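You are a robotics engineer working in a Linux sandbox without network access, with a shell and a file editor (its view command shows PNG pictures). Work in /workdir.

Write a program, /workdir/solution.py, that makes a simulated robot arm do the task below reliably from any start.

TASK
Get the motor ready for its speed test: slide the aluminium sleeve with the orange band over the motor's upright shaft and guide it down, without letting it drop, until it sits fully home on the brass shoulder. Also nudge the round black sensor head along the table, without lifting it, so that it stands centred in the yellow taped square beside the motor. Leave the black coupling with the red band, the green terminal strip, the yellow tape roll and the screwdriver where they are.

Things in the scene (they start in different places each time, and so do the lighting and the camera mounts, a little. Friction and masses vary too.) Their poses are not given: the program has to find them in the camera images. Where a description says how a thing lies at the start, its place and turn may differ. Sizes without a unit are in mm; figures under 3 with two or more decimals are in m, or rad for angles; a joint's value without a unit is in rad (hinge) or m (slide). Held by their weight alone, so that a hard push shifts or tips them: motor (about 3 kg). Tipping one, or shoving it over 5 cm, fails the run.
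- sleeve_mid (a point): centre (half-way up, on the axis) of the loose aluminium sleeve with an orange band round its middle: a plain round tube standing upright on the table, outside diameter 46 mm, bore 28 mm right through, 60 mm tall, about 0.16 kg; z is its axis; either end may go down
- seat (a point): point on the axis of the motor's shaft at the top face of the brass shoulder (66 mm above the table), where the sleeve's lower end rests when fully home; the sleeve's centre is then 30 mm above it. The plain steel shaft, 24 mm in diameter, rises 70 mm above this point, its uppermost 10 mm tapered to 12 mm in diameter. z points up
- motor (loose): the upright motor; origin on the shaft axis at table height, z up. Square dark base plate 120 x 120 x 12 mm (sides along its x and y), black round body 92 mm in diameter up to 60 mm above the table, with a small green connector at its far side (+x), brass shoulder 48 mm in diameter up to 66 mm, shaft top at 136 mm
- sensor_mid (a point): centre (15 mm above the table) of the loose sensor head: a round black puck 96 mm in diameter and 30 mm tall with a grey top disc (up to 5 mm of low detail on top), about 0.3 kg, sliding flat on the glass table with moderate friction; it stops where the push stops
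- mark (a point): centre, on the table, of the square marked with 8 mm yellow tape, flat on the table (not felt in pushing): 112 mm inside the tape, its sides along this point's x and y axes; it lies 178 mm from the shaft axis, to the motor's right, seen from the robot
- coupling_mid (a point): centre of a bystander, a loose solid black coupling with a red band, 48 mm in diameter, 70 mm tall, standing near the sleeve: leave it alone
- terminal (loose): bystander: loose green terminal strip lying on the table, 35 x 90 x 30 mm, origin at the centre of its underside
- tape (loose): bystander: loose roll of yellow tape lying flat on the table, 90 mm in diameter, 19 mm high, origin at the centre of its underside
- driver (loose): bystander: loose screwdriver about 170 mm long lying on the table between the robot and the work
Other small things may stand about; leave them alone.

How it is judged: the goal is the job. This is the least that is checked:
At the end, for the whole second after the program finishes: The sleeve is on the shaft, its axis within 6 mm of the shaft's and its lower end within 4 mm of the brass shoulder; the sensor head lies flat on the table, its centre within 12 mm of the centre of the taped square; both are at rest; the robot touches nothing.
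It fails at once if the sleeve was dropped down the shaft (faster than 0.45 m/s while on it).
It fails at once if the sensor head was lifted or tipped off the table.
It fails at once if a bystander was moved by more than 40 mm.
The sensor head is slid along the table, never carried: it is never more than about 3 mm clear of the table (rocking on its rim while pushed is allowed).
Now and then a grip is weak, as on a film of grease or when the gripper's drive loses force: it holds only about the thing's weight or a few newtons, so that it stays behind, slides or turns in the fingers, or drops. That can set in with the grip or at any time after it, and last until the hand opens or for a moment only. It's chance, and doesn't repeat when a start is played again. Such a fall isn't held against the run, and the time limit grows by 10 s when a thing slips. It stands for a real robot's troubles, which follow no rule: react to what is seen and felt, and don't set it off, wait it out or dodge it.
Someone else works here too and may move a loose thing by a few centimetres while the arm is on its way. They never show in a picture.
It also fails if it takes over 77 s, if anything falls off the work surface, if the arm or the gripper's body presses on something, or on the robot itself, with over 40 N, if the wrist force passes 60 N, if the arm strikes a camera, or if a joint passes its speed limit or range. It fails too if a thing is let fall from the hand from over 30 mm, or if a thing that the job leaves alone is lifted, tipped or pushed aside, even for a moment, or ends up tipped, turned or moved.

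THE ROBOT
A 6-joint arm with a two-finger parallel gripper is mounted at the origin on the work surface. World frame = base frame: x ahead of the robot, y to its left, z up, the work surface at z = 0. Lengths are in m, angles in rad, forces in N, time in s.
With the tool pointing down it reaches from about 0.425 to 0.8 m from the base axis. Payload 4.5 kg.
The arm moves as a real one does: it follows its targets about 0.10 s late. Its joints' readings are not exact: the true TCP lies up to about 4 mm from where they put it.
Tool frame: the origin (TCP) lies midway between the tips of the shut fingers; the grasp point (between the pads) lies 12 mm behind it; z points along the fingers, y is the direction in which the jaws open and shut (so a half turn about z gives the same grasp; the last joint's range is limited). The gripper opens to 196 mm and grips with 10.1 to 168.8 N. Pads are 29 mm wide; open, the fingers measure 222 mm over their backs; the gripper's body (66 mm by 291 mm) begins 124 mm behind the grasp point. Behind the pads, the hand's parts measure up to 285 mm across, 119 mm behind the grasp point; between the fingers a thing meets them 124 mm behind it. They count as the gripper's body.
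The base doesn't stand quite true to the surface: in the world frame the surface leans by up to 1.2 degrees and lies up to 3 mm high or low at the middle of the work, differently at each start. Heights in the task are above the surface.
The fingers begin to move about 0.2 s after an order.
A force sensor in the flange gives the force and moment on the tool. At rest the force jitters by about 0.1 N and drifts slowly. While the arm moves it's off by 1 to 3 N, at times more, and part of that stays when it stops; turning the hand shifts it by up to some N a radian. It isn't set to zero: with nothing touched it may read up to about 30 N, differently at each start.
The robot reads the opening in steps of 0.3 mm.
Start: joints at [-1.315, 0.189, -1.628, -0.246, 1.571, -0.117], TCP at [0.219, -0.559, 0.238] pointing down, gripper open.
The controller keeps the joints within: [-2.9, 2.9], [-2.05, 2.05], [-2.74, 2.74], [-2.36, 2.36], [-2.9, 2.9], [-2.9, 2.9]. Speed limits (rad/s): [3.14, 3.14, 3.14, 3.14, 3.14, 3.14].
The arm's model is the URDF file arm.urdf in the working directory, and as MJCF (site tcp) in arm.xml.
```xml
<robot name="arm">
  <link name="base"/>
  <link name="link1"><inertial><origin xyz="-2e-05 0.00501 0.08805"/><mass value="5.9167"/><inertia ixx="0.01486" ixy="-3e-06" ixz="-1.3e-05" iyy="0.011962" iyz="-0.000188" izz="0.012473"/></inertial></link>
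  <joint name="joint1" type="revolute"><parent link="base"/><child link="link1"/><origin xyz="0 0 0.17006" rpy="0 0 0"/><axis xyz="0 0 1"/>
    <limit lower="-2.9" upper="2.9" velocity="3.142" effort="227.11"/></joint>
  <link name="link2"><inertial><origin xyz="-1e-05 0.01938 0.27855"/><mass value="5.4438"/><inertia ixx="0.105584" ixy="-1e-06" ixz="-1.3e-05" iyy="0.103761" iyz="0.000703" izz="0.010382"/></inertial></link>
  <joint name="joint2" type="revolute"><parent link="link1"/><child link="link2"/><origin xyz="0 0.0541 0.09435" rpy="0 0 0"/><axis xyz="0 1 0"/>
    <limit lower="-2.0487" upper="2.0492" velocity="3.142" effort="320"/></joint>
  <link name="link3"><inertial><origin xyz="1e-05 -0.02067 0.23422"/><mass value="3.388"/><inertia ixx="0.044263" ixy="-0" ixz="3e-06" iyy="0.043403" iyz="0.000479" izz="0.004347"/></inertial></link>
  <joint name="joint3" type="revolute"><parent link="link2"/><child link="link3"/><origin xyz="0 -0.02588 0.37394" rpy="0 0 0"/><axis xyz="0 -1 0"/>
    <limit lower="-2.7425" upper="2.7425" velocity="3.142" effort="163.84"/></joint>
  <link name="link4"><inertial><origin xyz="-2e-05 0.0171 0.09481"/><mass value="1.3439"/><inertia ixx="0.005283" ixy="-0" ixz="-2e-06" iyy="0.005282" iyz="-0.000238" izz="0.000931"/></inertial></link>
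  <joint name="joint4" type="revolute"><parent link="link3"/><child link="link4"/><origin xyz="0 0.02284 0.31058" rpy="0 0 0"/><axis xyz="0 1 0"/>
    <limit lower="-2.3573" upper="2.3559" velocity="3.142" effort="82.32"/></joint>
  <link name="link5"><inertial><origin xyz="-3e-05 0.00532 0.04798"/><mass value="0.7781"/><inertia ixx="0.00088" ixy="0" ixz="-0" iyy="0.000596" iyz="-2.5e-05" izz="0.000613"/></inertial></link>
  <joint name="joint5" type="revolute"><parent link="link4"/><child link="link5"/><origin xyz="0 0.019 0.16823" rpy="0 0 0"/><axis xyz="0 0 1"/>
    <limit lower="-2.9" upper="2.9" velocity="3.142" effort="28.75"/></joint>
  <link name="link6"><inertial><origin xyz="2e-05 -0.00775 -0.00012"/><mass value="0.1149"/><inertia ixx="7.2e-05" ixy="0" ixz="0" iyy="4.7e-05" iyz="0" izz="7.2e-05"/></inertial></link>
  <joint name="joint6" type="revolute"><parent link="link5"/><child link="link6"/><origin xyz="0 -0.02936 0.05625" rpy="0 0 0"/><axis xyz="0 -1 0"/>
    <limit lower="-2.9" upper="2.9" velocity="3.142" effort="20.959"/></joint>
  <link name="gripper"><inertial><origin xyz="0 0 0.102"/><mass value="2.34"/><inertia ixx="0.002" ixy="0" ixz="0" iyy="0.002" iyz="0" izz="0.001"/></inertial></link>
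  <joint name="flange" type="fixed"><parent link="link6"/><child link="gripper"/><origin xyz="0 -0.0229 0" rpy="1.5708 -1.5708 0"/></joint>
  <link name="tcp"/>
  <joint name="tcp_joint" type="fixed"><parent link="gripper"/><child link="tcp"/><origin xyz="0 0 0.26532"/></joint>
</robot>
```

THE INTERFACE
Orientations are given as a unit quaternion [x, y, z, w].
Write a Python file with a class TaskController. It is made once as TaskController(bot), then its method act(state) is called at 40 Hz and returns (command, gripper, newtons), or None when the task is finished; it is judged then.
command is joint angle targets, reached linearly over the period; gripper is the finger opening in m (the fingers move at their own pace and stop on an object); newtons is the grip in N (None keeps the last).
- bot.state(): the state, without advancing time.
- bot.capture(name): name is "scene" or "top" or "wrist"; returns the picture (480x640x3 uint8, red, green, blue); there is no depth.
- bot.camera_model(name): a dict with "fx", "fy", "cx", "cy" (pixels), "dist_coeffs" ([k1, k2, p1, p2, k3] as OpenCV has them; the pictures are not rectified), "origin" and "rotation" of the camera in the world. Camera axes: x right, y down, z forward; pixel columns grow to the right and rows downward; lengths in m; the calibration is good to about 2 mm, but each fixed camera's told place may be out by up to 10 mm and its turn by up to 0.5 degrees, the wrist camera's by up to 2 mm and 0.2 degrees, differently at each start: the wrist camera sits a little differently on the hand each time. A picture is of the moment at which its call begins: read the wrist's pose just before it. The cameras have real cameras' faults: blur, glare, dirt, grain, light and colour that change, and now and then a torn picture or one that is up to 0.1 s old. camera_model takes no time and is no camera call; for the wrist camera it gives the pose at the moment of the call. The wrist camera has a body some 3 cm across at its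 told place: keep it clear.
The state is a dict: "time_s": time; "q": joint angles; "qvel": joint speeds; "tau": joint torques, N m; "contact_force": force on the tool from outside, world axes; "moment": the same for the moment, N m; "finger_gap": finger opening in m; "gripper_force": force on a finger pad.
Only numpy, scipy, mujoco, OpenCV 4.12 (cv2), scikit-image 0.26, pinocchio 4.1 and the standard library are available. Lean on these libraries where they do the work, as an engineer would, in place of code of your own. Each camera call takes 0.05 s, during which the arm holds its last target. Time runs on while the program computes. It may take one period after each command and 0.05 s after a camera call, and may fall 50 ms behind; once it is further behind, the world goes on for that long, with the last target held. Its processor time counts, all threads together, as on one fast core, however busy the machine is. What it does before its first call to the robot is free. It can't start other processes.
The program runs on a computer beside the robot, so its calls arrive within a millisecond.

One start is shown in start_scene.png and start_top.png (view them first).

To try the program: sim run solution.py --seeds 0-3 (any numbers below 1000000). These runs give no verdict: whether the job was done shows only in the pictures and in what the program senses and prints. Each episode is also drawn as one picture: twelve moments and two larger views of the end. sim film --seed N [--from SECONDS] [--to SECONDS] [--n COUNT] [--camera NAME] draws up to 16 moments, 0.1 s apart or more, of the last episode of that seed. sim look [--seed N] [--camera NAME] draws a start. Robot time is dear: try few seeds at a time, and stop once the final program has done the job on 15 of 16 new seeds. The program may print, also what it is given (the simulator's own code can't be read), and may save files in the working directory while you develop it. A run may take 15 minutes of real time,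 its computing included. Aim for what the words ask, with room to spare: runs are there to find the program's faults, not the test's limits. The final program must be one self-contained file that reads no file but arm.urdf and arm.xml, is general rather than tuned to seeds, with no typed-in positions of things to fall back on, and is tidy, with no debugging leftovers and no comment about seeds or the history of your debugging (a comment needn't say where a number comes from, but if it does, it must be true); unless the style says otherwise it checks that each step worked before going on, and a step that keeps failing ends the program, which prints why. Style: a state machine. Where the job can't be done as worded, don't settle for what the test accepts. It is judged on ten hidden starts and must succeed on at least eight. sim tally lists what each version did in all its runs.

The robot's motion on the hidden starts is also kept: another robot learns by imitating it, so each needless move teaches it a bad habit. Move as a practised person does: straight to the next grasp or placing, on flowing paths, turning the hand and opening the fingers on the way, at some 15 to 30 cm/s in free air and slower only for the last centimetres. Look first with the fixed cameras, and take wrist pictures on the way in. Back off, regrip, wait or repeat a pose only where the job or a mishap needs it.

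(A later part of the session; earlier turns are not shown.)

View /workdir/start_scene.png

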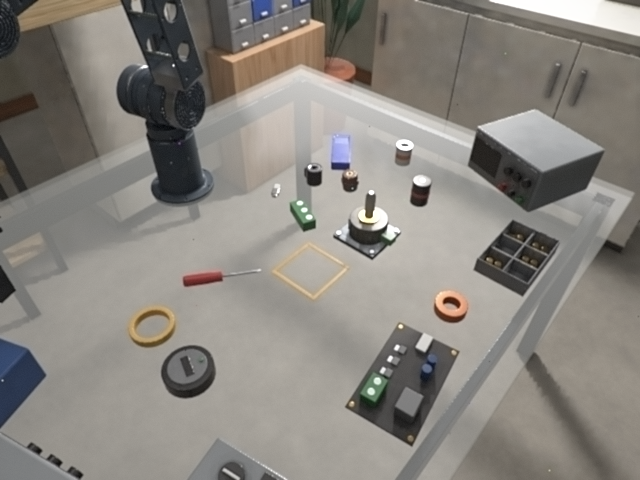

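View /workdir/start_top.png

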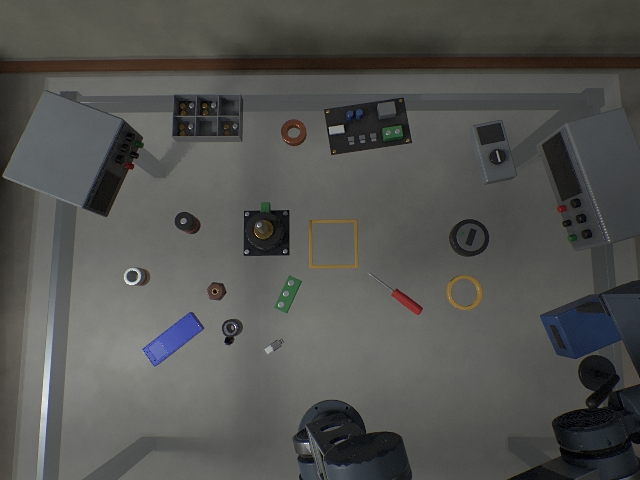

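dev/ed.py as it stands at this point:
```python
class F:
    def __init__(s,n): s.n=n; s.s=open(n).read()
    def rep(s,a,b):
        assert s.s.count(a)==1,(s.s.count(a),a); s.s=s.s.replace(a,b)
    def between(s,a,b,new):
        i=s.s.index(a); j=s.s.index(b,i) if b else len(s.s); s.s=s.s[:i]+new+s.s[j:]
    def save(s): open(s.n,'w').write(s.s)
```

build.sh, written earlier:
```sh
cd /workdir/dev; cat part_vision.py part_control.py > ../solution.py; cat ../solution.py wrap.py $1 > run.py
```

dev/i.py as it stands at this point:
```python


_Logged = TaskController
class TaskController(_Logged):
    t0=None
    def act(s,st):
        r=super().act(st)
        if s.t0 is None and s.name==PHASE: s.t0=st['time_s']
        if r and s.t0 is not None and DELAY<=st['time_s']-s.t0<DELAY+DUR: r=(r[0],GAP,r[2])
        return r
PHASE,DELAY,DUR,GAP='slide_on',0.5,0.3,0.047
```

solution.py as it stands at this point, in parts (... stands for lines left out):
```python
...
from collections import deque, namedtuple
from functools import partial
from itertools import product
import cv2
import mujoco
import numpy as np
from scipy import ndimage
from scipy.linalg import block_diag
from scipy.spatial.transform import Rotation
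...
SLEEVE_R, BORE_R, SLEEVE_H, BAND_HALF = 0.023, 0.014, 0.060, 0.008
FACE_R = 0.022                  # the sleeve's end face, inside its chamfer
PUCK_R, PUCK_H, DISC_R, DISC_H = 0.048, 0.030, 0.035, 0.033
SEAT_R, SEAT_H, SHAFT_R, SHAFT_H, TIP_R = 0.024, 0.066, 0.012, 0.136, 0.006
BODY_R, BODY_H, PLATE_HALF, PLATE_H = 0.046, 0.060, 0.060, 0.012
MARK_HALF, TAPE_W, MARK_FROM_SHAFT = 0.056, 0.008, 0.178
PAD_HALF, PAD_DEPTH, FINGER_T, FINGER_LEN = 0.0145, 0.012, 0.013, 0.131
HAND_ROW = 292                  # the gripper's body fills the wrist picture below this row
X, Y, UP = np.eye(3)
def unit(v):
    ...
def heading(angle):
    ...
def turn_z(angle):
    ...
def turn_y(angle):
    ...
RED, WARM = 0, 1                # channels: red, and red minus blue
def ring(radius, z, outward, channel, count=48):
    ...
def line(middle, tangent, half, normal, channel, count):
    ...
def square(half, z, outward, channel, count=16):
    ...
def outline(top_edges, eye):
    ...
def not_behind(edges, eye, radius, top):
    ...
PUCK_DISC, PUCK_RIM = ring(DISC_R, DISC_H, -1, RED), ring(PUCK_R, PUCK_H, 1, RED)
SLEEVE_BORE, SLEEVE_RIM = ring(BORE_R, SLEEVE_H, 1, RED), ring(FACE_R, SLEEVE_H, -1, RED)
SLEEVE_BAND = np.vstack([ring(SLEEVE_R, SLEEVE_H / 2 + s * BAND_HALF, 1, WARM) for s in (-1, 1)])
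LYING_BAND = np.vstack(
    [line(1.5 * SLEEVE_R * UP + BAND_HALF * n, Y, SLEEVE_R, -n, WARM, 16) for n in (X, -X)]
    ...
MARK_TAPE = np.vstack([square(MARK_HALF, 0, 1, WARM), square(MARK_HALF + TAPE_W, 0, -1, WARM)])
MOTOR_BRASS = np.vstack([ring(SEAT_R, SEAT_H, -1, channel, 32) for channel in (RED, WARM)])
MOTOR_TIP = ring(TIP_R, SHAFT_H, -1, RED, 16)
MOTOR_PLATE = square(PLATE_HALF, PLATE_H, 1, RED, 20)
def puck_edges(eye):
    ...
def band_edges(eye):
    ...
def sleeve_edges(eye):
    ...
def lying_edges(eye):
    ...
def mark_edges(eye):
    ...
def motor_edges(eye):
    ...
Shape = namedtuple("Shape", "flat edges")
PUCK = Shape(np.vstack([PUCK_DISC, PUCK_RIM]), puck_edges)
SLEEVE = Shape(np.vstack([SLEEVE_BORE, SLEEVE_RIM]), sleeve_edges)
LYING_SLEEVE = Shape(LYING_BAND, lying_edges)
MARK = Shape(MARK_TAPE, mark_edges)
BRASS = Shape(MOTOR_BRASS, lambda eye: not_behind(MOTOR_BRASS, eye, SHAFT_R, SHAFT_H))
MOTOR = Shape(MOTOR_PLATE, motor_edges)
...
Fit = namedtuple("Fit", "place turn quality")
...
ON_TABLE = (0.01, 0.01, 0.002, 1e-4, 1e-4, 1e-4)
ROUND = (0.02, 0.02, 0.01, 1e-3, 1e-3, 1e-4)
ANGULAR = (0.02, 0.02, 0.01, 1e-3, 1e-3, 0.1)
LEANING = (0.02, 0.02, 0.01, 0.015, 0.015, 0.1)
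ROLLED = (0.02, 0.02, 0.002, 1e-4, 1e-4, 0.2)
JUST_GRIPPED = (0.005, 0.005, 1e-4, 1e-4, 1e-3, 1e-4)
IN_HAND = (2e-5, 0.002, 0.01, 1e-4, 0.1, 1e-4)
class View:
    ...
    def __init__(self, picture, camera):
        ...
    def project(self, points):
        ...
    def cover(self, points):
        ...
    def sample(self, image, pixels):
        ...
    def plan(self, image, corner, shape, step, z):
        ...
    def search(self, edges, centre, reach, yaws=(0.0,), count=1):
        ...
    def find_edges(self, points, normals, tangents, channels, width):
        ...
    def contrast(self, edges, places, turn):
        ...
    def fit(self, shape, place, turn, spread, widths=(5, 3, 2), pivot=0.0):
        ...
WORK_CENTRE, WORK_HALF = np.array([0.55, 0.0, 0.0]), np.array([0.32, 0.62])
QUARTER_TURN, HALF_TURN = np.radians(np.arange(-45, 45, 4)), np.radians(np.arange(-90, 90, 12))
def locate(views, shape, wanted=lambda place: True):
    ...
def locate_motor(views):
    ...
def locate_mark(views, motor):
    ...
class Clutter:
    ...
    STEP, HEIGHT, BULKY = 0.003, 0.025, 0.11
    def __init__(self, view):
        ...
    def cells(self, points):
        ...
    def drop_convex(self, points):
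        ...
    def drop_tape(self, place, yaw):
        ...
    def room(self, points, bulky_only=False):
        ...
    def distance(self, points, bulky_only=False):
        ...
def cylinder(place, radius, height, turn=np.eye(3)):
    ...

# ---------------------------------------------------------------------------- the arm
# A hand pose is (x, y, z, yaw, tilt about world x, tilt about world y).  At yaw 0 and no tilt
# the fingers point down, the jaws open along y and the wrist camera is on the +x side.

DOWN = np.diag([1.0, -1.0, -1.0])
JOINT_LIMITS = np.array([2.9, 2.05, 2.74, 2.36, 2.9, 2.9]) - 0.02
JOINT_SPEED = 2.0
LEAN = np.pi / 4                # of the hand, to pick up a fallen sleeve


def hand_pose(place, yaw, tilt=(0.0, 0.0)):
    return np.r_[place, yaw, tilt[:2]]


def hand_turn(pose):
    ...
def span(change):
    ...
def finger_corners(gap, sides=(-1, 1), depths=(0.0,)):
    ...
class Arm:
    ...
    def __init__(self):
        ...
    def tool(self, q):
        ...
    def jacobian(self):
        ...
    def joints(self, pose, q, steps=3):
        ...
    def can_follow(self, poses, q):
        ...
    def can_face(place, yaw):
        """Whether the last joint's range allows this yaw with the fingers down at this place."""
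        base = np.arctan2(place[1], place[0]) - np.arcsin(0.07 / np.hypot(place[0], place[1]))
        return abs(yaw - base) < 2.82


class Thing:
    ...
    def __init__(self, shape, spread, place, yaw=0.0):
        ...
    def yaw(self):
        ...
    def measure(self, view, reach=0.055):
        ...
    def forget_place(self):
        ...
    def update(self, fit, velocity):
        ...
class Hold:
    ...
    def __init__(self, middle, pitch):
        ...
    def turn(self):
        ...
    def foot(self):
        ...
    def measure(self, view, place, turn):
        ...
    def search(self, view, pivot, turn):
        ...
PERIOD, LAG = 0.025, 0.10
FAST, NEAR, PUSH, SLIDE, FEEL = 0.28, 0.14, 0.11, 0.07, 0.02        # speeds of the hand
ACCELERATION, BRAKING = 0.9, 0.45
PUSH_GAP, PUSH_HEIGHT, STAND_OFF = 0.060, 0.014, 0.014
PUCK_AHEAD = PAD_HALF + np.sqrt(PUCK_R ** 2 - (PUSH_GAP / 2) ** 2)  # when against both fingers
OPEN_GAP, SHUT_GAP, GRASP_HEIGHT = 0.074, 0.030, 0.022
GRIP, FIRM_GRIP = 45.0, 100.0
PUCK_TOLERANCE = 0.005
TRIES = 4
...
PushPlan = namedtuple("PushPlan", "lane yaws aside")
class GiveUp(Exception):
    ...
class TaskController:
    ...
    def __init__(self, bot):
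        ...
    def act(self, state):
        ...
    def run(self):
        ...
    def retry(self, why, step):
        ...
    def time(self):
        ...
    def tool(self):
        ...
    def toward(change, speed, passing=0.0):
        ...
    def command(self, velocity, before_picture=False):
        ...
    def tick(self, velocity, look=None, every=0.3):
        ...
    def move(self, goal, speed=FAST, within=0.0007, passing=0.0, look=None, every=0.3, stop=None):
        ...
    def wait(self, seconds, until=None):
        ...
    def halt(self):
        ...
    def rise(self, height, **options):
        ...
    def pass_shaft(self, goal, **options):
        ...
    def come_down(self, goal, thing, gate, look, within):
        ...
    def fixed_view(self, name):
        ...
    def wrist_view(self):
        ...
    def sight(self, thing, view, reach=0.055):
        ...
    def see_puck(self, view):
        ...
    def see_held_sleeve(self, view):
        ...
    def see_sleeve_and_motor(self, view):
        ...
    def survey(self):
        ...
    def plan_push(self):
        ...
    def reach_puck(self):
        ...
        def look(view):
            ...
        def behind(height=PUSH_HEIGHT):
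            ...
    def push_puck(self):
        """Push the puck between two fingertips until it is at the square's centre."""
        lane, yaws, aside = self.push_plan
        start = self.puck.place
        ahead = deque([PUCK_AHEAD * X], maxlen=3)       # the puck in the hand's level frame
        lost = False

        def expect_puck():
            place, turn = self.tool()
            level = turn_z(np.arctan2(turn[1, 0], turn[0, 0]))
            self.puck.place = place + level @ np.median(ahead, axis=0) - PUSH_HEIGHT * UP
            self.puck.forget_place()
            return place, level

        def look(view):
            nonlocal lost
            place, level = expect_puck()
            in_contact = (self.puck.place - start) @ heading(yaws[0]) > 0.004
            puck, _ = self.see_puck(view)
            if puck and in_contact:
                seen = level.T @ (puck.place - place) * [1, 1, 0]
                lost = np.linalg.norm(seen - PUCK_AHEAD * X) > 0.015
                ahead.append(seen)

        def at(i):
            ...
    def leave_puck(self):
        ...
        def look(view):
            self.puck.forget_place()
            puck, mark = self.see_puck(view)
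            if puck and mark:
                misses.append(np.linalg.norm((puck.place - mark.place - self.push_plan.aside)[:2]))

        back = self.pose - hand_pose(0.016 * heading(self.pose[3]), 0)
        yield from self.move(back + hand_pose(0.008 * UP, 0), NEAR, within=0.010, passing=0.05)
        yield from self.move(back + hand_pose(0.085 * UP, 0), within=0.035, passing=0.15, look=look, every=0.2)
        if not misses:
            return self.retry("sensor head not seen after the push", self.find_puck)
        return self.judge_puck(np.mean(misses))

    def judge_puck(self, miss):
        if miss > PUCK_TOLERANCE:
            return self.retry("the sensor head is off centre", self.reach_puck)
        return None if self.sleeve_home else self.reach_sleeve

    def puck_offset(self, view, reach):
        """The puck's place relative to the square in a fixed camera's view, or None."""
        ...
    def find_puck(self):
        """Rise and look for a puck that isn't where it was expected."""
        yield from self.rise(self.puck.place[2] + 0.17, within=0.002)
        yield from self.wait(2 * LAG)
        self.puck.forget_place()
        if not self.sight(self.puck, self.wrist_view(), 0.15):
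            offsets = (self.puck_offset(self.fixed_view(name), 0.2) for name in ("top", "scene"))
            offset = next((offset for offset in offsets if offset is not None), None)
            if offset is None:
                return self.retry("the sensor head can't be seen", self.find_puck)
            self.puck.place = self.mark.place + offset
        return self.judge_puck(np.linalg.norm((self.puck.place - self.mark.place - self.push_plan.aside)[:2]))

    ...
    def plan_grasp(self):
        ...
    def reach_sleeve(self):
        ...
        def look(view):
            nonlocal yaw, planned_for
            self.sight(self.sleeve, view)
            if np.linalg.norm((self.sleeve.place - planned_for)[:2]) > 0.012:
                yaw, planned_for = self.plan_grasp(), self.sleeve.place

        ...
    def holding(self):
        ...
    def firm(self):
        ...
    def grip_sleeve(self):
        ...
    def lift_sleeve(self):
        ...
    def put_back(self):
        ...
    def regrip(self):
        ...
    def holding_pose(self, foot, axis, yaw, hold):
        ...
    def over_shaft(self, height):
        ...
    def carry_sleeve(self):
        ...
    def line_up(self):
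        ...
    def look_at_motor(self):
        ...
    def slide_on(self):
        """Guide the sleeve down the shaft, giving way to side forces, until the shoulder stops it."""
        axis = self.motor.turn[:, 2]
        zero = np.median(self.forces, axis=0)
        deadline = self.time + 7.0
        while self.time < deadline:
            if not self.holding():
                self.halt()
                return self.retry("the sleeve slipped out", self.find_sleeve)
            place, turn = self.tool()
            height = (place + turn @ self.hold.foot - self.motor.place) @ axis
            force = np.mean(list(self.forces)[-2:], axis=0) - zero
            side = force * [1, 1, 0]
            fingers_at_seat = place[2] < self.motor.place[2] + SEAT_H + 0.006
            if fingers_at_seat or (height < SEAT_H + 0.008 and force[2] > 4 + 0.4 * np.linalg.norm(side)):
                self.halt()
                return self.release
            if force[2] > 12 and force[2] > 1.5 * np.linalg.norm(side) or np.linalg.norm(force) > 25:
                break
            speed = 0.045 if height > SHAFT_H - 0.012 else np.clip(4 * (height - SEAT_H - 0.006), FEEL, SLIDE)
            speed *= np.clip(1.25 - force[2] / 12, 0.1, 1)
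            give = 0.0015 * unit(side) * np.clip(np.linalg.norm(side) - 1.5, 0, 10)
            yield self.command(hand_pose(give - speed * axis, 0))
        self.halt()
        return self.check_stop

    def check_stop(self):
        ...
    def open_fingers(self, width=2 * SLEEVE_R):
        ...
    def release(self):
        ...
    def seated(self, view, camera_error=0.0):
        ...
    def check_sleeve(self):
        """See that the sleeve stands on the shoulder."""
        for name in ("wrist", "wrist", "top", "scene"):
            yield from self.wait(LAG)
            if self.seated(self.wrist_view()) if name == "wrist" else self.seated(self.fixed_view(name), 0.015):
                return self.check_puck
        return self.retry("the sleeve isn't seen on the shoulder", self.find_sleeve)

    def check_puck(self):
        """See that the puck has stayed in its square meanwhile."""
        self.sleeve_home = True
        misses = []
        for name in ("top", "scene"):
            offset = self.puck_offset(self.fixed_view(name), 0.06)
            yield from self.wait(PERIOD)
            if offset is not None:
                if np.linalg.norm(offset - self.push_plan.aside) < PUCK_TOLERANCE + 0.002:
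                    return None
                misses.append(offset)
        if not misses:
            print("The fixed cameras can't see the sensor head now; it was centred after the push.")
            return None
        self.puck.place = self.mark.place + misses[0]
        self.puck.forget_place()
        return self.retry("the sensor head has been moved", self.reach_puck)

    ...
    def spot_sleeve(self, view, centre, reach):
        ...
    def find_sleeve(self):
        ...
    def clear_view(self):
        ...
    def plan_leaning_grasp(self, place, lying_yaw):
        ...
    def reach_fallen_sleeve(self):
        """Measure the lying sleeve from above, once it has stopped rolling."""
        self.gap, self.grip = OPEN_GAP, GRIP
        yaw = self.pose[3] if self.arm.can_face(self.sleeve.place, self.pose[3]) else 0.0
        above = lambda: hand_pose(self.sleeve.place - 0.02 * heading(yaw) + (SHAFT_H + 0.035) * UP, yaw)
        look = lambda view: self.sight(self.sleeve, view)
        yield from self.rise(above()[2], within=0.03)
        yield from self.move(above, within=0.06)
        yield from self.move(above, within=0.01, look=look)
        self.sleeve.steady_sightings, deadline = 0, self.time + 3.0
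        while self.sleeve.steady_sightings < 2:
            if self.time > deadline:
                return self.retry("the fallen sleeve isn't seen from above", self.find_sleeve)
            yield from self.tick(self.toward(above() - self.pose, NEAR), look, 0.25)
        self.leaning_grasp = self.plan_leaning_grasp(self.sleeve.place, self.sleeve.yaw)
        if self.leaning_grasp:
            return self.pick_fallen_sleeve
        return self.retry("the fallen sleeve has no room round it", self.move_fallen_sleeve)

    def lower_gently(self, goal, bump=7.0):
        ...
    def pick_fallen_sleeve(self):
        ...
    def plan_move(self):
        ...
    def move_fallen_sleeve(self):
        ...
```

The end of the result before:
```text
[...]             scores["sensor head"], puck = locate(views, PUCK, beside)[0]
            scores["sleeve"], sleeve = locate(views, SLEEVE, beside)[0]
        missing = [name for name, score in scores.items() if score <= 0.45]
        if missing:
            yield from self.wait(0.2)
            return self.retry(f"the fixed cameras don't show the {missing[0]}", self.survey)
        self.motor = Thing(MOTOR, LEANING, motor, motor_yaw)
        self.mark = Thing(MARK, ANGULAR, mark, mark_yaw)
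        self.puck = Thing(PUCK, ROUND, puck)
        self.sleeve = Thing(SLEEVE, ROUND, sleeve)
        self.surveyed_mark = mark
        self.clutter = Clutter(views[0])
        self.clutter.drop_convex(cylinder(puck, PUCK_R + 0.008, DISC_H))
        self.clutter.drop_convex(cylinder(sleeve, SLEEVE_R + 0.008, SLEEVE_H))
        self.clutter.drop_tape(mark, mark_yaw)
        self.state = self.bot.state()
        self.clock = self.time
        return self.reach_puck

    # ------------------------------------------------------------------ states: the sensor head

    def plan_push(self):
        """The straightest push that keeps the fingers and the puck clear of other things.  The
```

```bash
cd /workdir/dev; python - <<'E'
from ed import F
c=F('part_control.py')
c.rep("            self.sight(self.sleeve, view)\n            if np","            self.sight(self.sleeve, view, 0.07)\n            if np")
c.rep("""        expect_puck()
        return self.leave_puck""","""        if aside.any():
            print(f"Something lies in the square: aimed {1000 * np.linalg.norm(aside):.0f} mm off centre to spare it.")
        expect_puck()
        return self.leave_puck""")
c.rep("""                misses.append(np.linalg.norm((puck.place - mark.place - self.push_plan.aside)[:2]))""","""                misses.append(self.off_centre(puck.place - mark.place))""")
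c.rep("self.judge_puck(np.linalg.norm((self.puck.place - self.mark.place - self.push_plan.aside)[:2]))","self.judge_puck(self.off_centre(self.puck.place - self.mark.place))")
c.rep("np.linalg.norm(offset - self.push_plan.aside) < PUCK_TOLERANCE + 0.002","self.off_centre(offset) < PUCK_TOLERANCE + 0.002")
c.rep("    def judge_puck(self, miss):\n",'''    def off_centre(self, offset):
        return np.linalg.norm((offset - self.push_plan.aside)[:2])

    def judge_puck(self, miss):
        """The state that follows when the puck is this far from its place."""
''')
c.rep("""            if self.seated(self.wrist_view()) if name == "wrist" else self.seated(self.fixed_view(name), 0.015):
""","""            view, camera_error = (self.wrist_view(), 0.0) if name == "wrist" else (self.fixed_view(name), 0.015)
            if self.seated(view, camera_error):
""")
c.rep("if force[2] > 12 and force[2] > 1.5 * np.linalg.norm(side) or","if force[2] > max(12, 1.5 * np.linalg.norm(side)) or")
c.rep("        base = np.arctan2(place[1], place[0]) - np.arcsin(0.07 /","        base = np.arctan2(place[1], place[0]) - np.arcsin(SIDE_OFFSET /")
c.rep("JOINT_SPEED = 2.0\n","JOINT_SPEED = 2.0\nSIDE_OFFSET = 0.07              # of the wrist from the plane through the base axis\n")
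c.save()
E
t(){ (cat inj.py; echo "PHASE,DELAY,DUR,GAP=$1") > i.py; sh build.sh i.py; (cd ..; echo "== $1"; sim run dev/run.py --seeds $2); }; t "'lift_sleeve',-1,1.15,0.047" 16;  t "'slide_on',0.5,0.3,0.047" 18; sh build.sh; sed -n '/def plan_push/,$p' ../solution.py; awk 'length>120' ../solution.py; python -m pyflakes ../solution.py
```

```text
== 'lift_sleeve',-1,1.15,0.047
seed 16: ran (15.96 s, 0.41 s of it while the program computed)
  peaks (forces smoothed over 0.04 s; joint_speed as a share of its limit): {'wrist_N': 5.78, 'joint_speed': 0.39}; upsets: ['sleeve was moved 20 mm at 7.3 s']
  printed:
    Done: the sleeve is home and the sensor head is in its square.
    key 327314 reach_puck@0.0 push_puck@2.9 leave_puck@5.8 reach_sleeve@6.2 grip_sleeve@9.3 lift_sleeve@9.5 carry_sleeve@10.0 line_up@11.2 slide_on@11.8 release@13.5 check_sleeve@14.4 check_puck@14.5 end@14.7
seed 16 drawn, picture: /workdir/pics/film_76_16.png
1 run
== 'slide_on',0.5,0.3,0.047
seed 18: ran (15.37 s, 0.42 s of it while the program computed)
  peaks (forces smoothed over 0.04 s; joint_speed as a share of its limit): {'wrist_N': 21.12, 'joint_speed': 0.61}; upsets: ['sleeve was moved 35 mm at 7.4 s']
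  printed:
    Done: the sleeve is home and the sensor head is in its square.
    key 317046 reach_puck@0.0 push_puck@3.1 leave_puck@5.6 reach_sleeve@6.0 grip_sleeve@9.3 lift_sleeve@9.5 carry_sleeve@9.9 line_up@11.3 slide_on@11.8 check_stop@12.8 release@13.0 check_sleeve@13.8 check_puck@13.9 end@14.1
seed 18 drawn, picture: /workdir/pics/film_77_18.png
1 run
    def plan_push(self):
        """The straightest push that keeps the fingers and the puck clear of other things.  The
        puck stays between the two fingertips as long as they face roughly the way it goes."""
        start, margin = self.puck.place, 0.016
        asides = np.vstack([np.zeros(3)] + [ring(radius, 0, 1, RED, 12)[:, :3] for radius in (0.0025, 0.005)])
        room = np.minimum(self.clutter.distance(self.mark.place + asides), PUCK_R + 0.003)
        aside = asides[np.argmax(room - 0.3 * np.linalg.norm(asides, axis=1))]
        way = self.mark.place + aside - start
        s = np.linspace(0, 1, 25)[:, None]
        options = []
        for swing, lead in [(0, 0.5)] + list(product(np.r_[-1.5:0:0.3, 0.3:1.6:0.3], (0.25, 0.5))):
            bend = lead * turn_z(swing) @ way       # middle point of a Bezier curve
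            lane = start + 2 * s * (1 - s) * bend + s ** 2 * way
            tangent = (1 - 2 * s) * bend + s * way
            room = self.clutter.distance(lane) - PUCK_R
            wanted = np.minimum(margin, np.minimum(*(
                room[i] + 0.2 * np.linalg.norm(lane - lane[i], axis=1) for i in (0, -1))))
            lane_cost = np.max(wanted - room, initial=0) + 0.008 * abs(swing) * (0.75 + lead)
            for skew, turns in product((0, -0.15, 0.15, -0.3, 0.3, -0.45, 0.45), (-1, 0, 1)):
                yaws = np.unwrap(np.arctan2(tangent[:, 1], tangent[:, 0])) + skew + 2 * np.pi * turns
                if np.abs(yaws).max() > 4:
                    continue
                forward = np.c_[np.cos(yaws), np.sin(yaws), 0 * yaws]
                hand = lane - PUCK_AHEAD * forward
                hand[0] -= STAND_OFF * forward[0]
                if self.arm.can_face(hand.T, yaws).all():
                    corners = finger_corners(PUSH_GAP)[:, None]
                    fingers = hand + corners[..., :1] * forward + corners[..., 1:2] * np.cross(UP, forward)
                    cost = lane_cost + max(0, margin - self.clutter.room(fingers)) + 0.008 * abs(skew)
                    options.append((cost, PushPlan(lane, yaws, aside)))
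        if not options:
            raise GiveUp("the hand can't get behind the sensor head")
        return min(options, key=lambda option: option[0])[1]

    def reach_puck(self):
        """Come down behind the puck, the camera facing it and the square."""
        self.gap = PUSH_GAP
        self.push_plan, planned_for = self.plan_push(), self.puck.place

        def look(view):
            nonlocal planned_for
            self.see_puck(view)
            if np.linalg.norm((self.puck.place - planned_for)[:2]) > 0.012:
                self.push_plan, planned_for = self.plan_push(), self.puck.place

        def behind(height=PUSH_HEIGHT):
            yaw = self.push_plan.yaws[0]
            return hand_pose(self.puck.place - (PUCK_AHEAD + STAND_OFF) * heading(yaw) + height * UP, yaw)

        above = lambda: behind(0.11)
        yield from self.pass_shaft(above)
        yield from self.move(above, within=0.14)
        yield from self.move(above, within=0.035, look=look)
        trouble = yield from self.come_down(behind, self.puck, DISC_H + 0.017, look, within=0.006)
        if trouble:
            return self.retry(f"sensor head {trouble} on the way down", self.find_puck)
        return self.push_puck

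    def push_puck(self):
        """Push the puck between two fingertips until it is at the square's centre."""
        lane, yaws, aside = self.push_plan
        start = self.puck.place
        ahead = deque([PUCK_AHEAD * X], maxlen=3)       # the puck in the hand's level frame
        lost = False

        def expect_puck():
            place, turn = self.tool()
            level = turn_z(np.arctan2(turn[1, 0], turn[0, 0]))
            self.puck.place = place + level @ np.median(ahead, axis=0) - PUSH_HEIGHT * UP
            self.puck.forget_place()
            return place, level

        def look(view):
            nonlocal lost
            place, level = expect_puck()
            in_contact = (self.puck.place - start) @ heading(yaws[0]) > 0.004
            puck, _ = self.see_puck(view)
            if puck and in_contact:
                seen = level.T @ (puck.place - place) * [1, 1, 0]
                lost = np.linalg.norm(seen - PUCK_AHEAD * X) > 0.015
                ahead.append(seen)

        def at(i):
            share = i / (len(lane) - 1)
            place = lane[i] + (1 - share) * (start - lane[0]) + share * (self.mark.place + aside - lane[-1])
            return hand_pose(place - turn_z(yaws[i]) @ np.median(ahead, axis=0) + PUSH_HEIGHT * UP, yaws[i])

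        zero, last = np.median(self.forces, axis=0), len(lane) - 1
        stop = lambda: lost or np.linalg.norm(self.forces[-1] - zero) > 12
        pushed = True
        for i in range(1, last):
            if pushed and span(at(last) - at(i)) > 0.02:
                pushed = yield from self.move(partial(at, i), PUSH, 0.016, PUSH, look, 0.7, stop)
        pushed = pushed and (yield from self.move(partial(at, last), 0.6 * PUSH, 0.0007, 0, look, 0.25, stop))
        if pushed:
            yield from self.wait(LAG)
        else:
            self.halt()
        if aside.any():
            print(f"Something lies in the square: aimed {1000 * np.linalg.norm(aside):.0f} mm off centre to spare it.")
        expect_puck()
        return self.leave_puck

    def leave_puck(self):
        """Draw back and up, checking the puck against the square on the way."""
        misses = []

        def look(view):
            self.puck.forget_place()
            puck, mark = self.see_puck(view)
            if puck and mark:
                misses.append(self.off_centre(puck.place - mark.place))

        back = self.pose - hand_pose(0.016 * heading(self.pose[3]), 0)
        yield from self.move(back + hand_pose(0.008 * UP, 0), NEAR, within=0.010, passing=0.05)
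        yield from self.move(back + hand_pose(0.085 * UP, 0), within=0.035, passing=0.15, look=look, every=0.2)
        if not misses:
            return self.retry("sensor head not seen after the push", self.find_puck)
        return self.judge_puck(np.mean(misses))

    def off_centre(self, offset):
        return np.linalg.norm((offset - self.push_plan.aside)[:2])

    def judge_puck(self, miss):
        """The state that follows when the puck is this far from its place."""
        if miss > PUCK_TOLERANCE:
            return self.retry("the sensor head is off centre", self.reach_puck)
        return None if self.sleeve_home else self.reach_sleeve

    def puck_offset(self, view, reach):
        """The puck's place relative to the square in a fixed camera's view, or None."""
        puck = Thing(PUCK, ON_TABLE, self.puck.place).measure(view, reach)
        if puck:
            view.cover(cylinder(puck.place, PUCK_R, DISC_H))
            mark = Thing(MARK, ON_TABLE, self.mark.place, self.mark.yaw).measure(view, 0.025)
            if mark:
                return (puck.place - mark.place) * [1, 1, 0]
        return None

    def find_puck(self):
        """Rise and look for a puck that isn't where it was expected."""
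        yield from self.rise(self.puck.place[2] + 0.17, within=0.002)
        yield from self.wait(2 * LAG)
        self.puck.forget_place()
        if not self.sight(self.puck, self.wrist_view(), 0.15):
            offsets = (self.puck_offset(self.fixed_view(name), 0.2) for name in ("top", "scene"))
            offset = next((offset for offset in offsets if offset is not None), None)
            if offset is None:
                return self.retry("the sensor head can't be seen", self.find_puck)
            self.puck.place = self.mark.place + offset
        return self.judge_puck(self.off_centre(self.puck.place - self.mark.place))

    # ------------------------------------------------------------------ states: the sleeve

    def plan_grasp(self):
        """The yaw nearest to the present one that leaves the open fingers room."""
        options = []
        for yaw in self.pose[3] + np.radians(np.arange(-180, 181, 7.5)):
            if self.arm.can_face(self.sleeve.place, yaw) and self.arm.can_face(self.motor.place, yaw):
                room = self.clutter.room(self.sleeve.place + finger_corners(OPEN_GAP) @ turn_z(yaw).T)
                options.append((min(room, 0.028) - 0.006 * abs(yaw - self.pose[3]), yaw))
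        return max(options)[1]

    def reach_sleeve(self):
        """Go to the sleeve, seeing the motor on the way, and bring the fingers down round it."""
        self.gap, self.grip = OPEN_GAP, GRIP
        yaw, planned_for = self.plan_grasp(), self.sleeve.place

        def look(view):
            nonlocal yaw, planned_for
            self.sight(self.sleeve, view, 0.07)
            if np.linalg.norm((self.sleeve.place - planned_for)[:2]) > 0.012:
                yaw, planned_for = self.plan_grasp(), self.sleeve.place

        around = lambda height=GRASP_HEIGHT: hand_pose(self.sleeve.place + height * UP, yaw)
        above = lambda: around(0.15)
        if span((around() - self.pose) * [1, 1, 0, 1, 1, 1]) > 0.03:
            yield from self.rise(self.sleeve.place[2] + 0.09, within=0.03, passing=0.15)
            yield from self.pass_shaft(above, look=lambda view: self.sight(self.motor, view), every=0.6)
            yield from self.move(above, within=0.14)
            yield from self.move(above, within=0.03, look=look)
        trouble = yield from self.come_down(around, self.sleeve, SLEEVE_H + 0.02, look, within=0.006)
        if trouble:
            return self.retry(f"sleeve {trouble} on the way down", self.find_sleeve)
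        self.gap = SHUT_GAP
        yield from self.move(around, NEAR)
        self.carry_yaw = yaw
        return self.grip_sleeve

    def holding(self):
        return abs(self.state["finger_gap"] - 2 * SLEEVE_R) < 0.004

    def firm(self):
        return self.state["gripper_force"] > 0.6 * GRIP

    def grip_sleeve(self):
        """Close the fingers and see that they press firmly on something as thick as the sleeve."""
        self.gap, self.grip = SHUT_GAP, GRIP
        yield from self.wait(0.7, lambda: self.holding() and self.firm())
        if not self.holding():
            return self.retry("the fingers didn't close on the sleeve", self.find_sleeve)
        if not self.firm():
            step = self.retry("the grip is weak", self.grip_sleeve)
            yield from self.open_fingers()
            return step
        middle, pitch = (SLEEVE_H / 2, 0.0) if self.sleeve.shape is SLEEVE else (SLEEVE_R, -LEAN)
        place, turn = self.tool()
        self.hold = Hold(turn.T @ (self.sleeve.place + middle * UP - place), pitch)
        self.picked_at = self.pose.copy()
        self.see_held_sleeve(self.wrist_view())
        self.last_look = self.time
        return self.lift_sleeve

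    def lift_sleeve(self):
        """Lift the sleeve clear of its neighbours, watching that it comes along."""
        slipping = lambda: self.hold.slipped or not self.holding()
        if (yield from self.rise(self.pose[2] + 0.115, within=0.035, passing=0.15,
                                 look=self.see_held_sleeve, every=0.2, stop=slipping)):
            return self.carry_sleeve
        return self.retry("the sleeve slipped while being lifted", self.put_back)

    def put_back(self):
        """Lower a slipping sleeve until the table takes its weight, so as to grip it anew."""
        self.halt()
        yield from self.wait(LAG)
        if self.holding():
            self.see_held_sleeve(self.wrist_view())
            place, turn = self.tool()
            lowest = cylinder(place + turn @ self.hold.foot, SLEEVE_R, SLEEVE_H, turn @ self.hold.turn)[:, 2].min()
            near = self.pose.copy()
            near[2] = max(place[2] - lowest + self.sleeve.place[2] + 0.008, self.picked_at[2])
            yield from self.move(near, NEAR, 0.003, FEEL, stop=lambda: not self.holding())
            zero = np.median(self.forces, axis=0)
            landed = lambda: self.forces[-1][2] - zero[2] > 5 or not self.holding()
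            yield from self.move(self.picked_at, 1.5 * FEEL, stop=landed)
            self.halt()
        return self.regrip

    def regrip(self):
        """Open the fingers and take the sleeve again if it stands just under them."""
        yield from self.open_fingers()
        yield from self.wait(LAG)
        self.sleeve.forget_place()
        if self.sleeve.shape is not SLEEVE or not self.sight(self.sleeve, self.wrist_view(), 0.012):
            return self.find_sleeve
        around = hand_pose(self.sleeve.place + GRASP_HEIGHT * UP, self.carry_yaw)
        if np.linalg.norm((around - self.pose)[:2]) > 0.008:
            return self.find_sleeve
        zero = np.median(self.forces, axis=0)
        if (yield from self.move(around, NEAR, 0.002, stop=lambda: self.forces[-1][2] - zero[2] > 8)):
            return self.grip_sleeve
        self.halt()
        return self.find_sleeve

    def holding_pose(self, foot, axis, yaw, hold):
        """Hand pose that puts the held sleeve's foot at `foot`, with its axis along `axis`."""
        pose = hand_pose(np.zeros(3), yaw)
        held_axis = hand_turn(pose) @ hold.turn[:, 2]
        pose[4:] = (unit(np.cross(held_axis, axis)) * np.arccos(np.clip(held_axis @ axis, -1, 1)))[:2]
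        pose[:3] = foot - hand_turn(pose) @ hold.foot
        return pose

    def over_shaft(self, height):
        """Hand pose that lines the held sleeve up with the shaft, its foot `height` over the table."""
        axis = self.motor.turn[:, 2]
        return self.holding_pose(self.motor.place + height * axis, axis, self.carry_yaw, self.hold)

    def carry_sleeve(self):
        """Take the sleeve over the shaft, allowing for any slip that the camera sees."""
        lost = lambda: not self.holding()
        short = hand_pose(0.05 * unit((self.motor.place - self.sleeve.place) * [1, 1, 0]), 0)
< truncated lines 288-292 >
...("the sleeve slipped out", self.find_sleeve)

    def line_up(self):
        """Sink toward the shaft's tip until fresh pictures agree that the sleeve is over it."""
        self.motor.steady_sightings = 0
        deadline = self.time + 2.5
        while self.holding():
            change = self.over_shaft(SHAFT_H + 0.004) - self.pose
            level = change * [1, 1, 0, 1, 1, 1]
            if self.motor.steady_sightings >= 2 and span(level) < 0.0012 and change[2] > -0.008:
                return self.slide_on
            if self.time > deadline:
                return self.retry("the motor can't be seen under the sleeve", self.look_at_motor)
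            velocity = self.toward(level, FAST) + self.toward(change - level, 0.05)
            yield from self.tick(velocity, self.see_sleeve_and_motor, 0.2)
        return self.retry("the sleeve slipped out", self.find_sleeve)

    def look_at_motor(self):
        """Draw the sleeve aside, so that the camera has the whole motor in view."""
        aside = self.over_shaft(SHAFT_H + 0.04) - hand_pose(0.07 * heading(self.carry_yaw), 0)
        yield from self.rise(aside[2], within=0.015)
        yield from self.move(aside, within=0.002)
        yield from self.wait(2 * LAG)
        self.motor.forget_place()
        self.sight(self.motor, self.wrist_view(), 0.08)
        yield from self.move(lambda: self.over_shaft(SHAFT_H + 0.03), within=0.015)
        return self.line_up

    def slide_on(self):
        """Guide the sleeve down the shaft, giving way to side forces, until the shoulder stops it."""
        axis = self.motor.turn[:, 2]
        zero = np.median(self.forces, axis=0)
        deadline = self.time + 7.0
        while self.time < deadline:
            if not self.holding():
                self.halt()
                return self.retry("the sleeve slipped out", self.find_sleeve)
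            place, turn = self.tool()
            height = (place + turn @ self.hold.foot - self.motor.place) @ axis
            force = np.mean(list(self.forces)[-2:], axis=0) - zero
            side = force * [1, 1, 0]
            fingers_at_seat = place[2] < self.motor.place[2] + SEAT_H + 0.006
            if fingers_at_seat or (height < SEAT_H + 0.008 and force[2] > 4 + 0.4 * np.linalg.norm(side)):
                self.halt()
                return self.release
            if force[2] > max(12, 1.5 * np.linalg.norm(side)) or np.linalg.norm(force) > 25:
                break
            speed = 0.045 if height > SHAFT_H - 0.012 else np.clip(4 * (height - SEAT_H - 0.006), FEEL, SLIDE)
            speed *= np.clip(1.25 - force[2] / 12, 0.1, 1)
            give = 0.0015 * unit(side) * np.clip(np.linalg.norm(side) - 1.5, 0, 10)
            yield self.command(hand_pose(give - speed * axis, 0))
        self.halt()
        return self.check_stop

    def check_stop(self):
        """The sleeve has stopped early: either it has slid in the fingers and is home, or it is caught."""
        yield from self.wait(2 * LAG)
        view = self.wrist_view()
        home = self.seated(view)
        self.see_held_sleeve(view)
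        place, turn = self.tool()
        if home or (place + turn @ self.hold.foot - self.motor.place)[2] < SEAT_H + 0.012:
            return self.release
        step = self.retry("the sleeve caught on the shaft", self.line_up)
        yield from self.rise(self.over_shaft(SHAFT_H + 0.025)[2], speed=SLIDE, within=0.005)
        return step

    def open_fingers(self, width=2 * SLEEVE_R):
        self.gap = max(OPEN_GAP, width + 0.02)
        yield from self.wait(0.7, lambda: self.state["finger_gap"] > width + 0.008)

    def release(self):
        """Let go and rise clear of the shaft."""
        yield from self.open_fingers()
        yield from self.rise(self.motor.place[2] + SHAFT_H + 0.025, speed=0.2, within=0.004)
        return self.check_sleeve

    def seated(self, view, camera_error=0.0):
        """Whether this view shows the sleeve on the shoulder, and not just the bare brass ring."""
        seat, slack = self.motor.place + SEAT_H * self.motor.turn[:, 2], 0.007 + camera_error
        place = view.search(SLEEVE.flat, seat, slack)[0][1]
        fit = view.fit(SLEEVE, place, self.motor.turn, ON_TABLE if camera_error else ROUND, (3, 2))
        face = fit.place + ring((BORE_R + FACE_R) / 2, SLEEVE_H, 1, RED)[:, :3]
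        colour = np.median(view.sample(view.channels, view.project(face))[0], axis=0)
        in_place = np.linalg.norm((fit.place - seat)[:2]) < slack and fit.place[2] < seat[2] + 0.01
        return fit.quality > 0.45 and in_place and colour[WARM] < 0.33 * colour[RED]

    def check_sleeve(self):
        """See that the sleeve stands on the shoulder."""
        for name in ("wrist", "wrist", "top", "scene"):
            yield from self.wait(LAG)
            view, camera_error = (self.wrist_view(), 0.0) if name == "wrist" else (self.fixed_view(name), 0.015)
            if self.seated(view, camera_error):
                return self.check_puck
        return self.retry("the sleeve isn't seen on the shoulder", self.find_sleeve)

    def check_puck(self):
        """See that the puck has stayed in its square meanwhile."""
        self.sleeve_home = True
        misses = []
        for name in ("top", "scene"):
            offset = self.puck_offset(self.fixed_view(name), 0.06)
            yield from self.wait(PERIOD)
            if offset is not None:
                if self.off_centre(offset) < PUCK_TOLERANCE + 0.002:
                    return None
                misses.append(offset)
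        if not misses:
            print("The fixed cameras can't see the sensor head now; it was centred after the push.")
            return None
        self.puck.place = self.mark.place + misses[0]
        self.puck.forget_place()
        return self.retry("the sensor head has been moved", self.reach_puck)

    # ------------------------------------------------------------------ states: after a slip

    def spot_sleeve(self, view, centre, reach):
        """The sleeve as a Thing, standing or lying where the table was free before, or None."""
        free = lambda place: (self.clutter.room(place) > 0.004
                              and np.linalg.norm((place - self.puck.place)[:2]) > PUCK_R + 0.015)
        view.cover(cylinder(self.motor.place, BODY_R, SEAT_H))
        found = []
        for shape, spread, yaws in ((SLEEVE, ON_TABLE, (0.0,)), (LYING_SLEEVE, ROLLED, HALF_TURN)):
            for score, place, yaw in view.search(shape.flat, centre, reach, yaws, count=4):
                if score > 0.4 and free(place):
                    fit = view.fit(shape, place, turn_z(yaw), spread, (3, 2))
                    if fit.quality > 0.55 and score + fit.quality > 1.15:
                        thing = Thing(shape, ROUND if shape is SLEEVE else ROLLED, fit.place)
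                        thing.turn = fit.turn
                        found.append((score + fit.quality, thing))
        return max(found, key=lambda match: match[0])[1] if found else None

    def find_sleeve(self):
        """Open the hand and see where the sleeve has come to rest."""
        table = (self.sleeve.place[2] + self.motor.place[2]) / 2
        over_motor = np.linalg.norm(self.pose[:2] - self.motor.place[:2]) < 0.07
        yield from self.open_fingers()
        yield from self.rise(table + (SHAFT_H + 0.025 if over_motor else SLEEVE_H + 0.04), within=0.004)
        yield from self.wait(0.3)
        view = self.wrist_view()
        if self.seated(view):
            return self.check_puck
        sleeve = self.spot_sleeve(view, np.r_[self.pose[:2], table], 0.2)
        for name in ("top", "scene"):
            if not sleeve:
                yield from self.wait(PERIOD)
                sleeve = self.spot_sleeve(self.fixed_view(name), WORK_CENTRE + table * UP, WORK_HALF + 0.05)
        if not sleeve:
            return self.retry("the sleeve can't be seen", self.clear_view)
        self.sleeve = sleeve
        return self.reach_sleeve if sleeve.shape is SLEEVE else self.reach_fallen_sleeve

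    def clear_view(self):
        """Take the arm out of the top camera's way, to where the wrist camera faces the motor."""
        side = heading(np.arctan2(self.motor.place[1], self.motor.place[0]) - np.pi / 2)
        yield from self.rise(0.2, within=0.03)
        yield from self.move(hand_pose(self.motor.place + 0.2 * side + 0.24 * UP, np.pi / 2), within=0.002)
        return self.find_sleeve

    def plan_leaning_grasp(self, place, lying_yaw):
        """The hand pose that grips a sleeve lying here with the hand leaning, so that leaning as
        far the other way stands it upright, and the yaw for the shaft; None if there's no room."""
        hold = Hold(-PAD_DEPTH * UP, -LEAN)
        under_body = np.array([[x, y, 0] for x in np.linspace(-0.15, -0.06, 4) for y in np.linspace(-0.15, 0.15, 16)])
        for yaw in sorted(lying_yaw + np.pi * np.arange(-2, 3), key=lambda a: abs(a - self.pose[3])):
            grasp = hand_pose(np.zeros(3), yaw, LEAN * heading(yaw - np.pi / 2))
            grasp[:3] = place + (SLEEVE_R + 0.004) * UP + hand_turn(grasp) @ (PAD_DEPTH * UP)
            lifted = grasp + hand_pose(0.15 * UP, 0)
            fingers = grasp[:3] + finger_corners(OPEN_GAP, depths=np.arange(0, 0.1, 0.02)) @ hand_turn(grasp).T
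            if (self.clutter.room(fingers) < 0.005
                    or np.linalg.norm((fingers - self.puck.place)[:, :2], axis=1).min() < PUCK_R + 0.005
                    or self.clutter.room(place + under_body @ turn_z(yaw).T, bulky_only=True) < 0.012
                    or not self.arm.can_follow([self.pose, lifted, grasp], self.q)):
                continue
            for carry_yaw in yaw + np.radians([0, 30, -30, 60, -60, 90, -90, 135, -135]):
                ends = [self.holding_pose(self.motor.place + height * UP, UP, carry_yaw, hold)
                        for height in (SHAFT_H + 0.04, SEAT_H)]
                if self.arm.can_follow([self.pose, lifted] + ends, self.q):
                    return grasp, carry_yaw
        return None

    def reach_fallen_sleeve(self):
        """Measure the lying sleeve from above, once it has stopped rolling."""
        self.gap, self.grip = OPEN_GAP, GRIP
        yaw = self.pose[3] if self.arm.can_face(self.sleeve.place, self.pose[3]) else 0.0
        above = lambda: hand_pose(self.sleeve.place - 0.02 * heading(yaw) + (SHAFT_H + 0.035) * UP, yaw)
        look = lambda view: self.sight(self.sleeve, view)
        yield from self.rise(above()[2], within=0.03)
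        yield from self.move(above, within=0.06)
        yield from self.move(above, within=0.01, look=look)
        self.sleeve.steady_sightings, deadline = 0, self.time + 3.0
        while self.sleeve.steady_sightings < 2:
            if self.time > deadline:
                return self.retry("the fallen sleeve isn't seen from above", self.find_sleeve)
            yield from self.tick(self.toward(above() - self.pose, NEAR), look, 0.25)
        self.leaning_grasp = self.plan_leaning_grasp(self.sleeve.place, self.sleeve.yaw)
        if self.leaning_grasp:
            return self.pick_fallen_sleeve
        return self.retry("the fallen sleeve has no room round it", self.move_fallen_sleeve)

    def lower_gently(self, goal, bump=7.0):
        """Come down on a pose from above; returns False if something stops the hand first."""
        yield from self.move(goal + hand_pose(0.015 * UP, 0), NEAR, 0.055, NEAR)
        zero = np.median(self.forces, axis=0)
        stopped = lambda: self.forces[-1][2] - zero[2] > bump
        arrived = yield from self.move(goal + hand_pose(0.008 * UP, 0), 0.6 * NEAR, 0.002, FEEL, stop=stopped)
        arrived = arrived and (yield from self.move(goal, 1.5 * FEEL, 0.001, stop=stopped))
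        if not arrived:
            self.halt()
        return arrived

    def pick_fallen_sleeve(self):
        """Grip the lying sleeve with the hand leaning."""
        grasp, self.carry_yaw = self.leaning_grasp
        yield from self.move(grasp + hand_pose(0.15 * UP, 0), within=0.012)
        if not (yield from self.lower_gently(grasp)):
            return self.retry("the hand bumped on the way to the fallen sleeve", self.find_sleeve)
        return self.grip_sleeve

    def plan_move(self):
        """Hand poses to take the lying sleeve from above and to lay it on open table, the width
        gripped, and the sleeve's yaw there."""
        options = []
        for quarter in range(-4, 5):
            yaw, width = self.sleeve.yaw + quarter * np.pi / 2, (2 * SLEEVE_R, SLEEVE_H)[quarter % 2]
            if self.arm.can_face(self.sleeve.place, yaw):
                room = self.clutter.room(self.sleeve.place + finger_corners(width + 0.018) @ turn_z(yaw).T)
                options.append((min(room, 0.015) - 0.001 * abs(yaw - self.pose[3]), room, yaw, width))
        _, room, yaw, width = max(options)
        if room <= 0:
            raise GiveUp("the fallen sleeve lies where the fingers can't get round it")
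        spots = [radius * heading(bearing) + self.sleeve.place[2] * UP
                 for radius in np.arange(0.48, 0.72, 0.03) for bearing in np.arange(-0.8, 0.9, 0.06)]
        for spot in sorted(spots, key=lambda spot: np.linalg.norm(spot - self.sleeve.place)):
            if self.clutter.room(spot) > 0.075 and np.linalg.norm(spot - self.puck.place) > PUCK_R + 0.075:
                for turn in np.radians([0, 30, -30, 60, -60, 90]):
                    if self.arm.can_face(spot, yaw + turn) and self.plan_leaning_grasp(spot, self.sleeve.yaw + turn):
                        return (hand_pose(self.sleeve.place + 0.016 * UP, yaw),
                                hand_pose(spot + 0.016 * UP, yaw + turn), width, self.sleeve.yaw + turn)
        raise GiveUp("there is no open place to lay the fallen sleeve")

    def move_fallen_sleeve(self):
        """Take the lying sleeve with the fingers straight down and lay it where the hand can lean."""
        pick, lay, width, lying_yaw = self.plan_move()
        lift = hand_pose(0.155 * UP, 0)
        lost = lambda: abs(self.state["finger_gap"] - width) > 0.004
        self.gap = width + 0.018
        yield from self.move(pick + lift, within=0.008)
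        if not (yield from self.lower_gently(pick)):
            return self.retry("the hand bumped on the way to the fallen sleeve", self.find_sleeve)
        self.gap = SHUT_GAP
        yield from self.wait(0.7, self.firm)
        moved = yield from self.move(pick + lift, FAST, 0.03, 0.1, stop=lost)
        moved = moved and (yield from self.move(lay + lift, FAST, 0.02, stop=lost))
        if not moved:
            return self.retry("the sleeve slipped out", self.find_sleeve)
        yield from self.lower_gently(lay - hand_pose(0.008 * UP, 0), bump=5.0)
        yield from self.open_fingers(width)
        self.sleeve = Thing(LYING_SLEEVE, ROLLED, lay[:3] - 0.016 * UP, lying_yaw)
        return self.reach_fallen_sleeve
```

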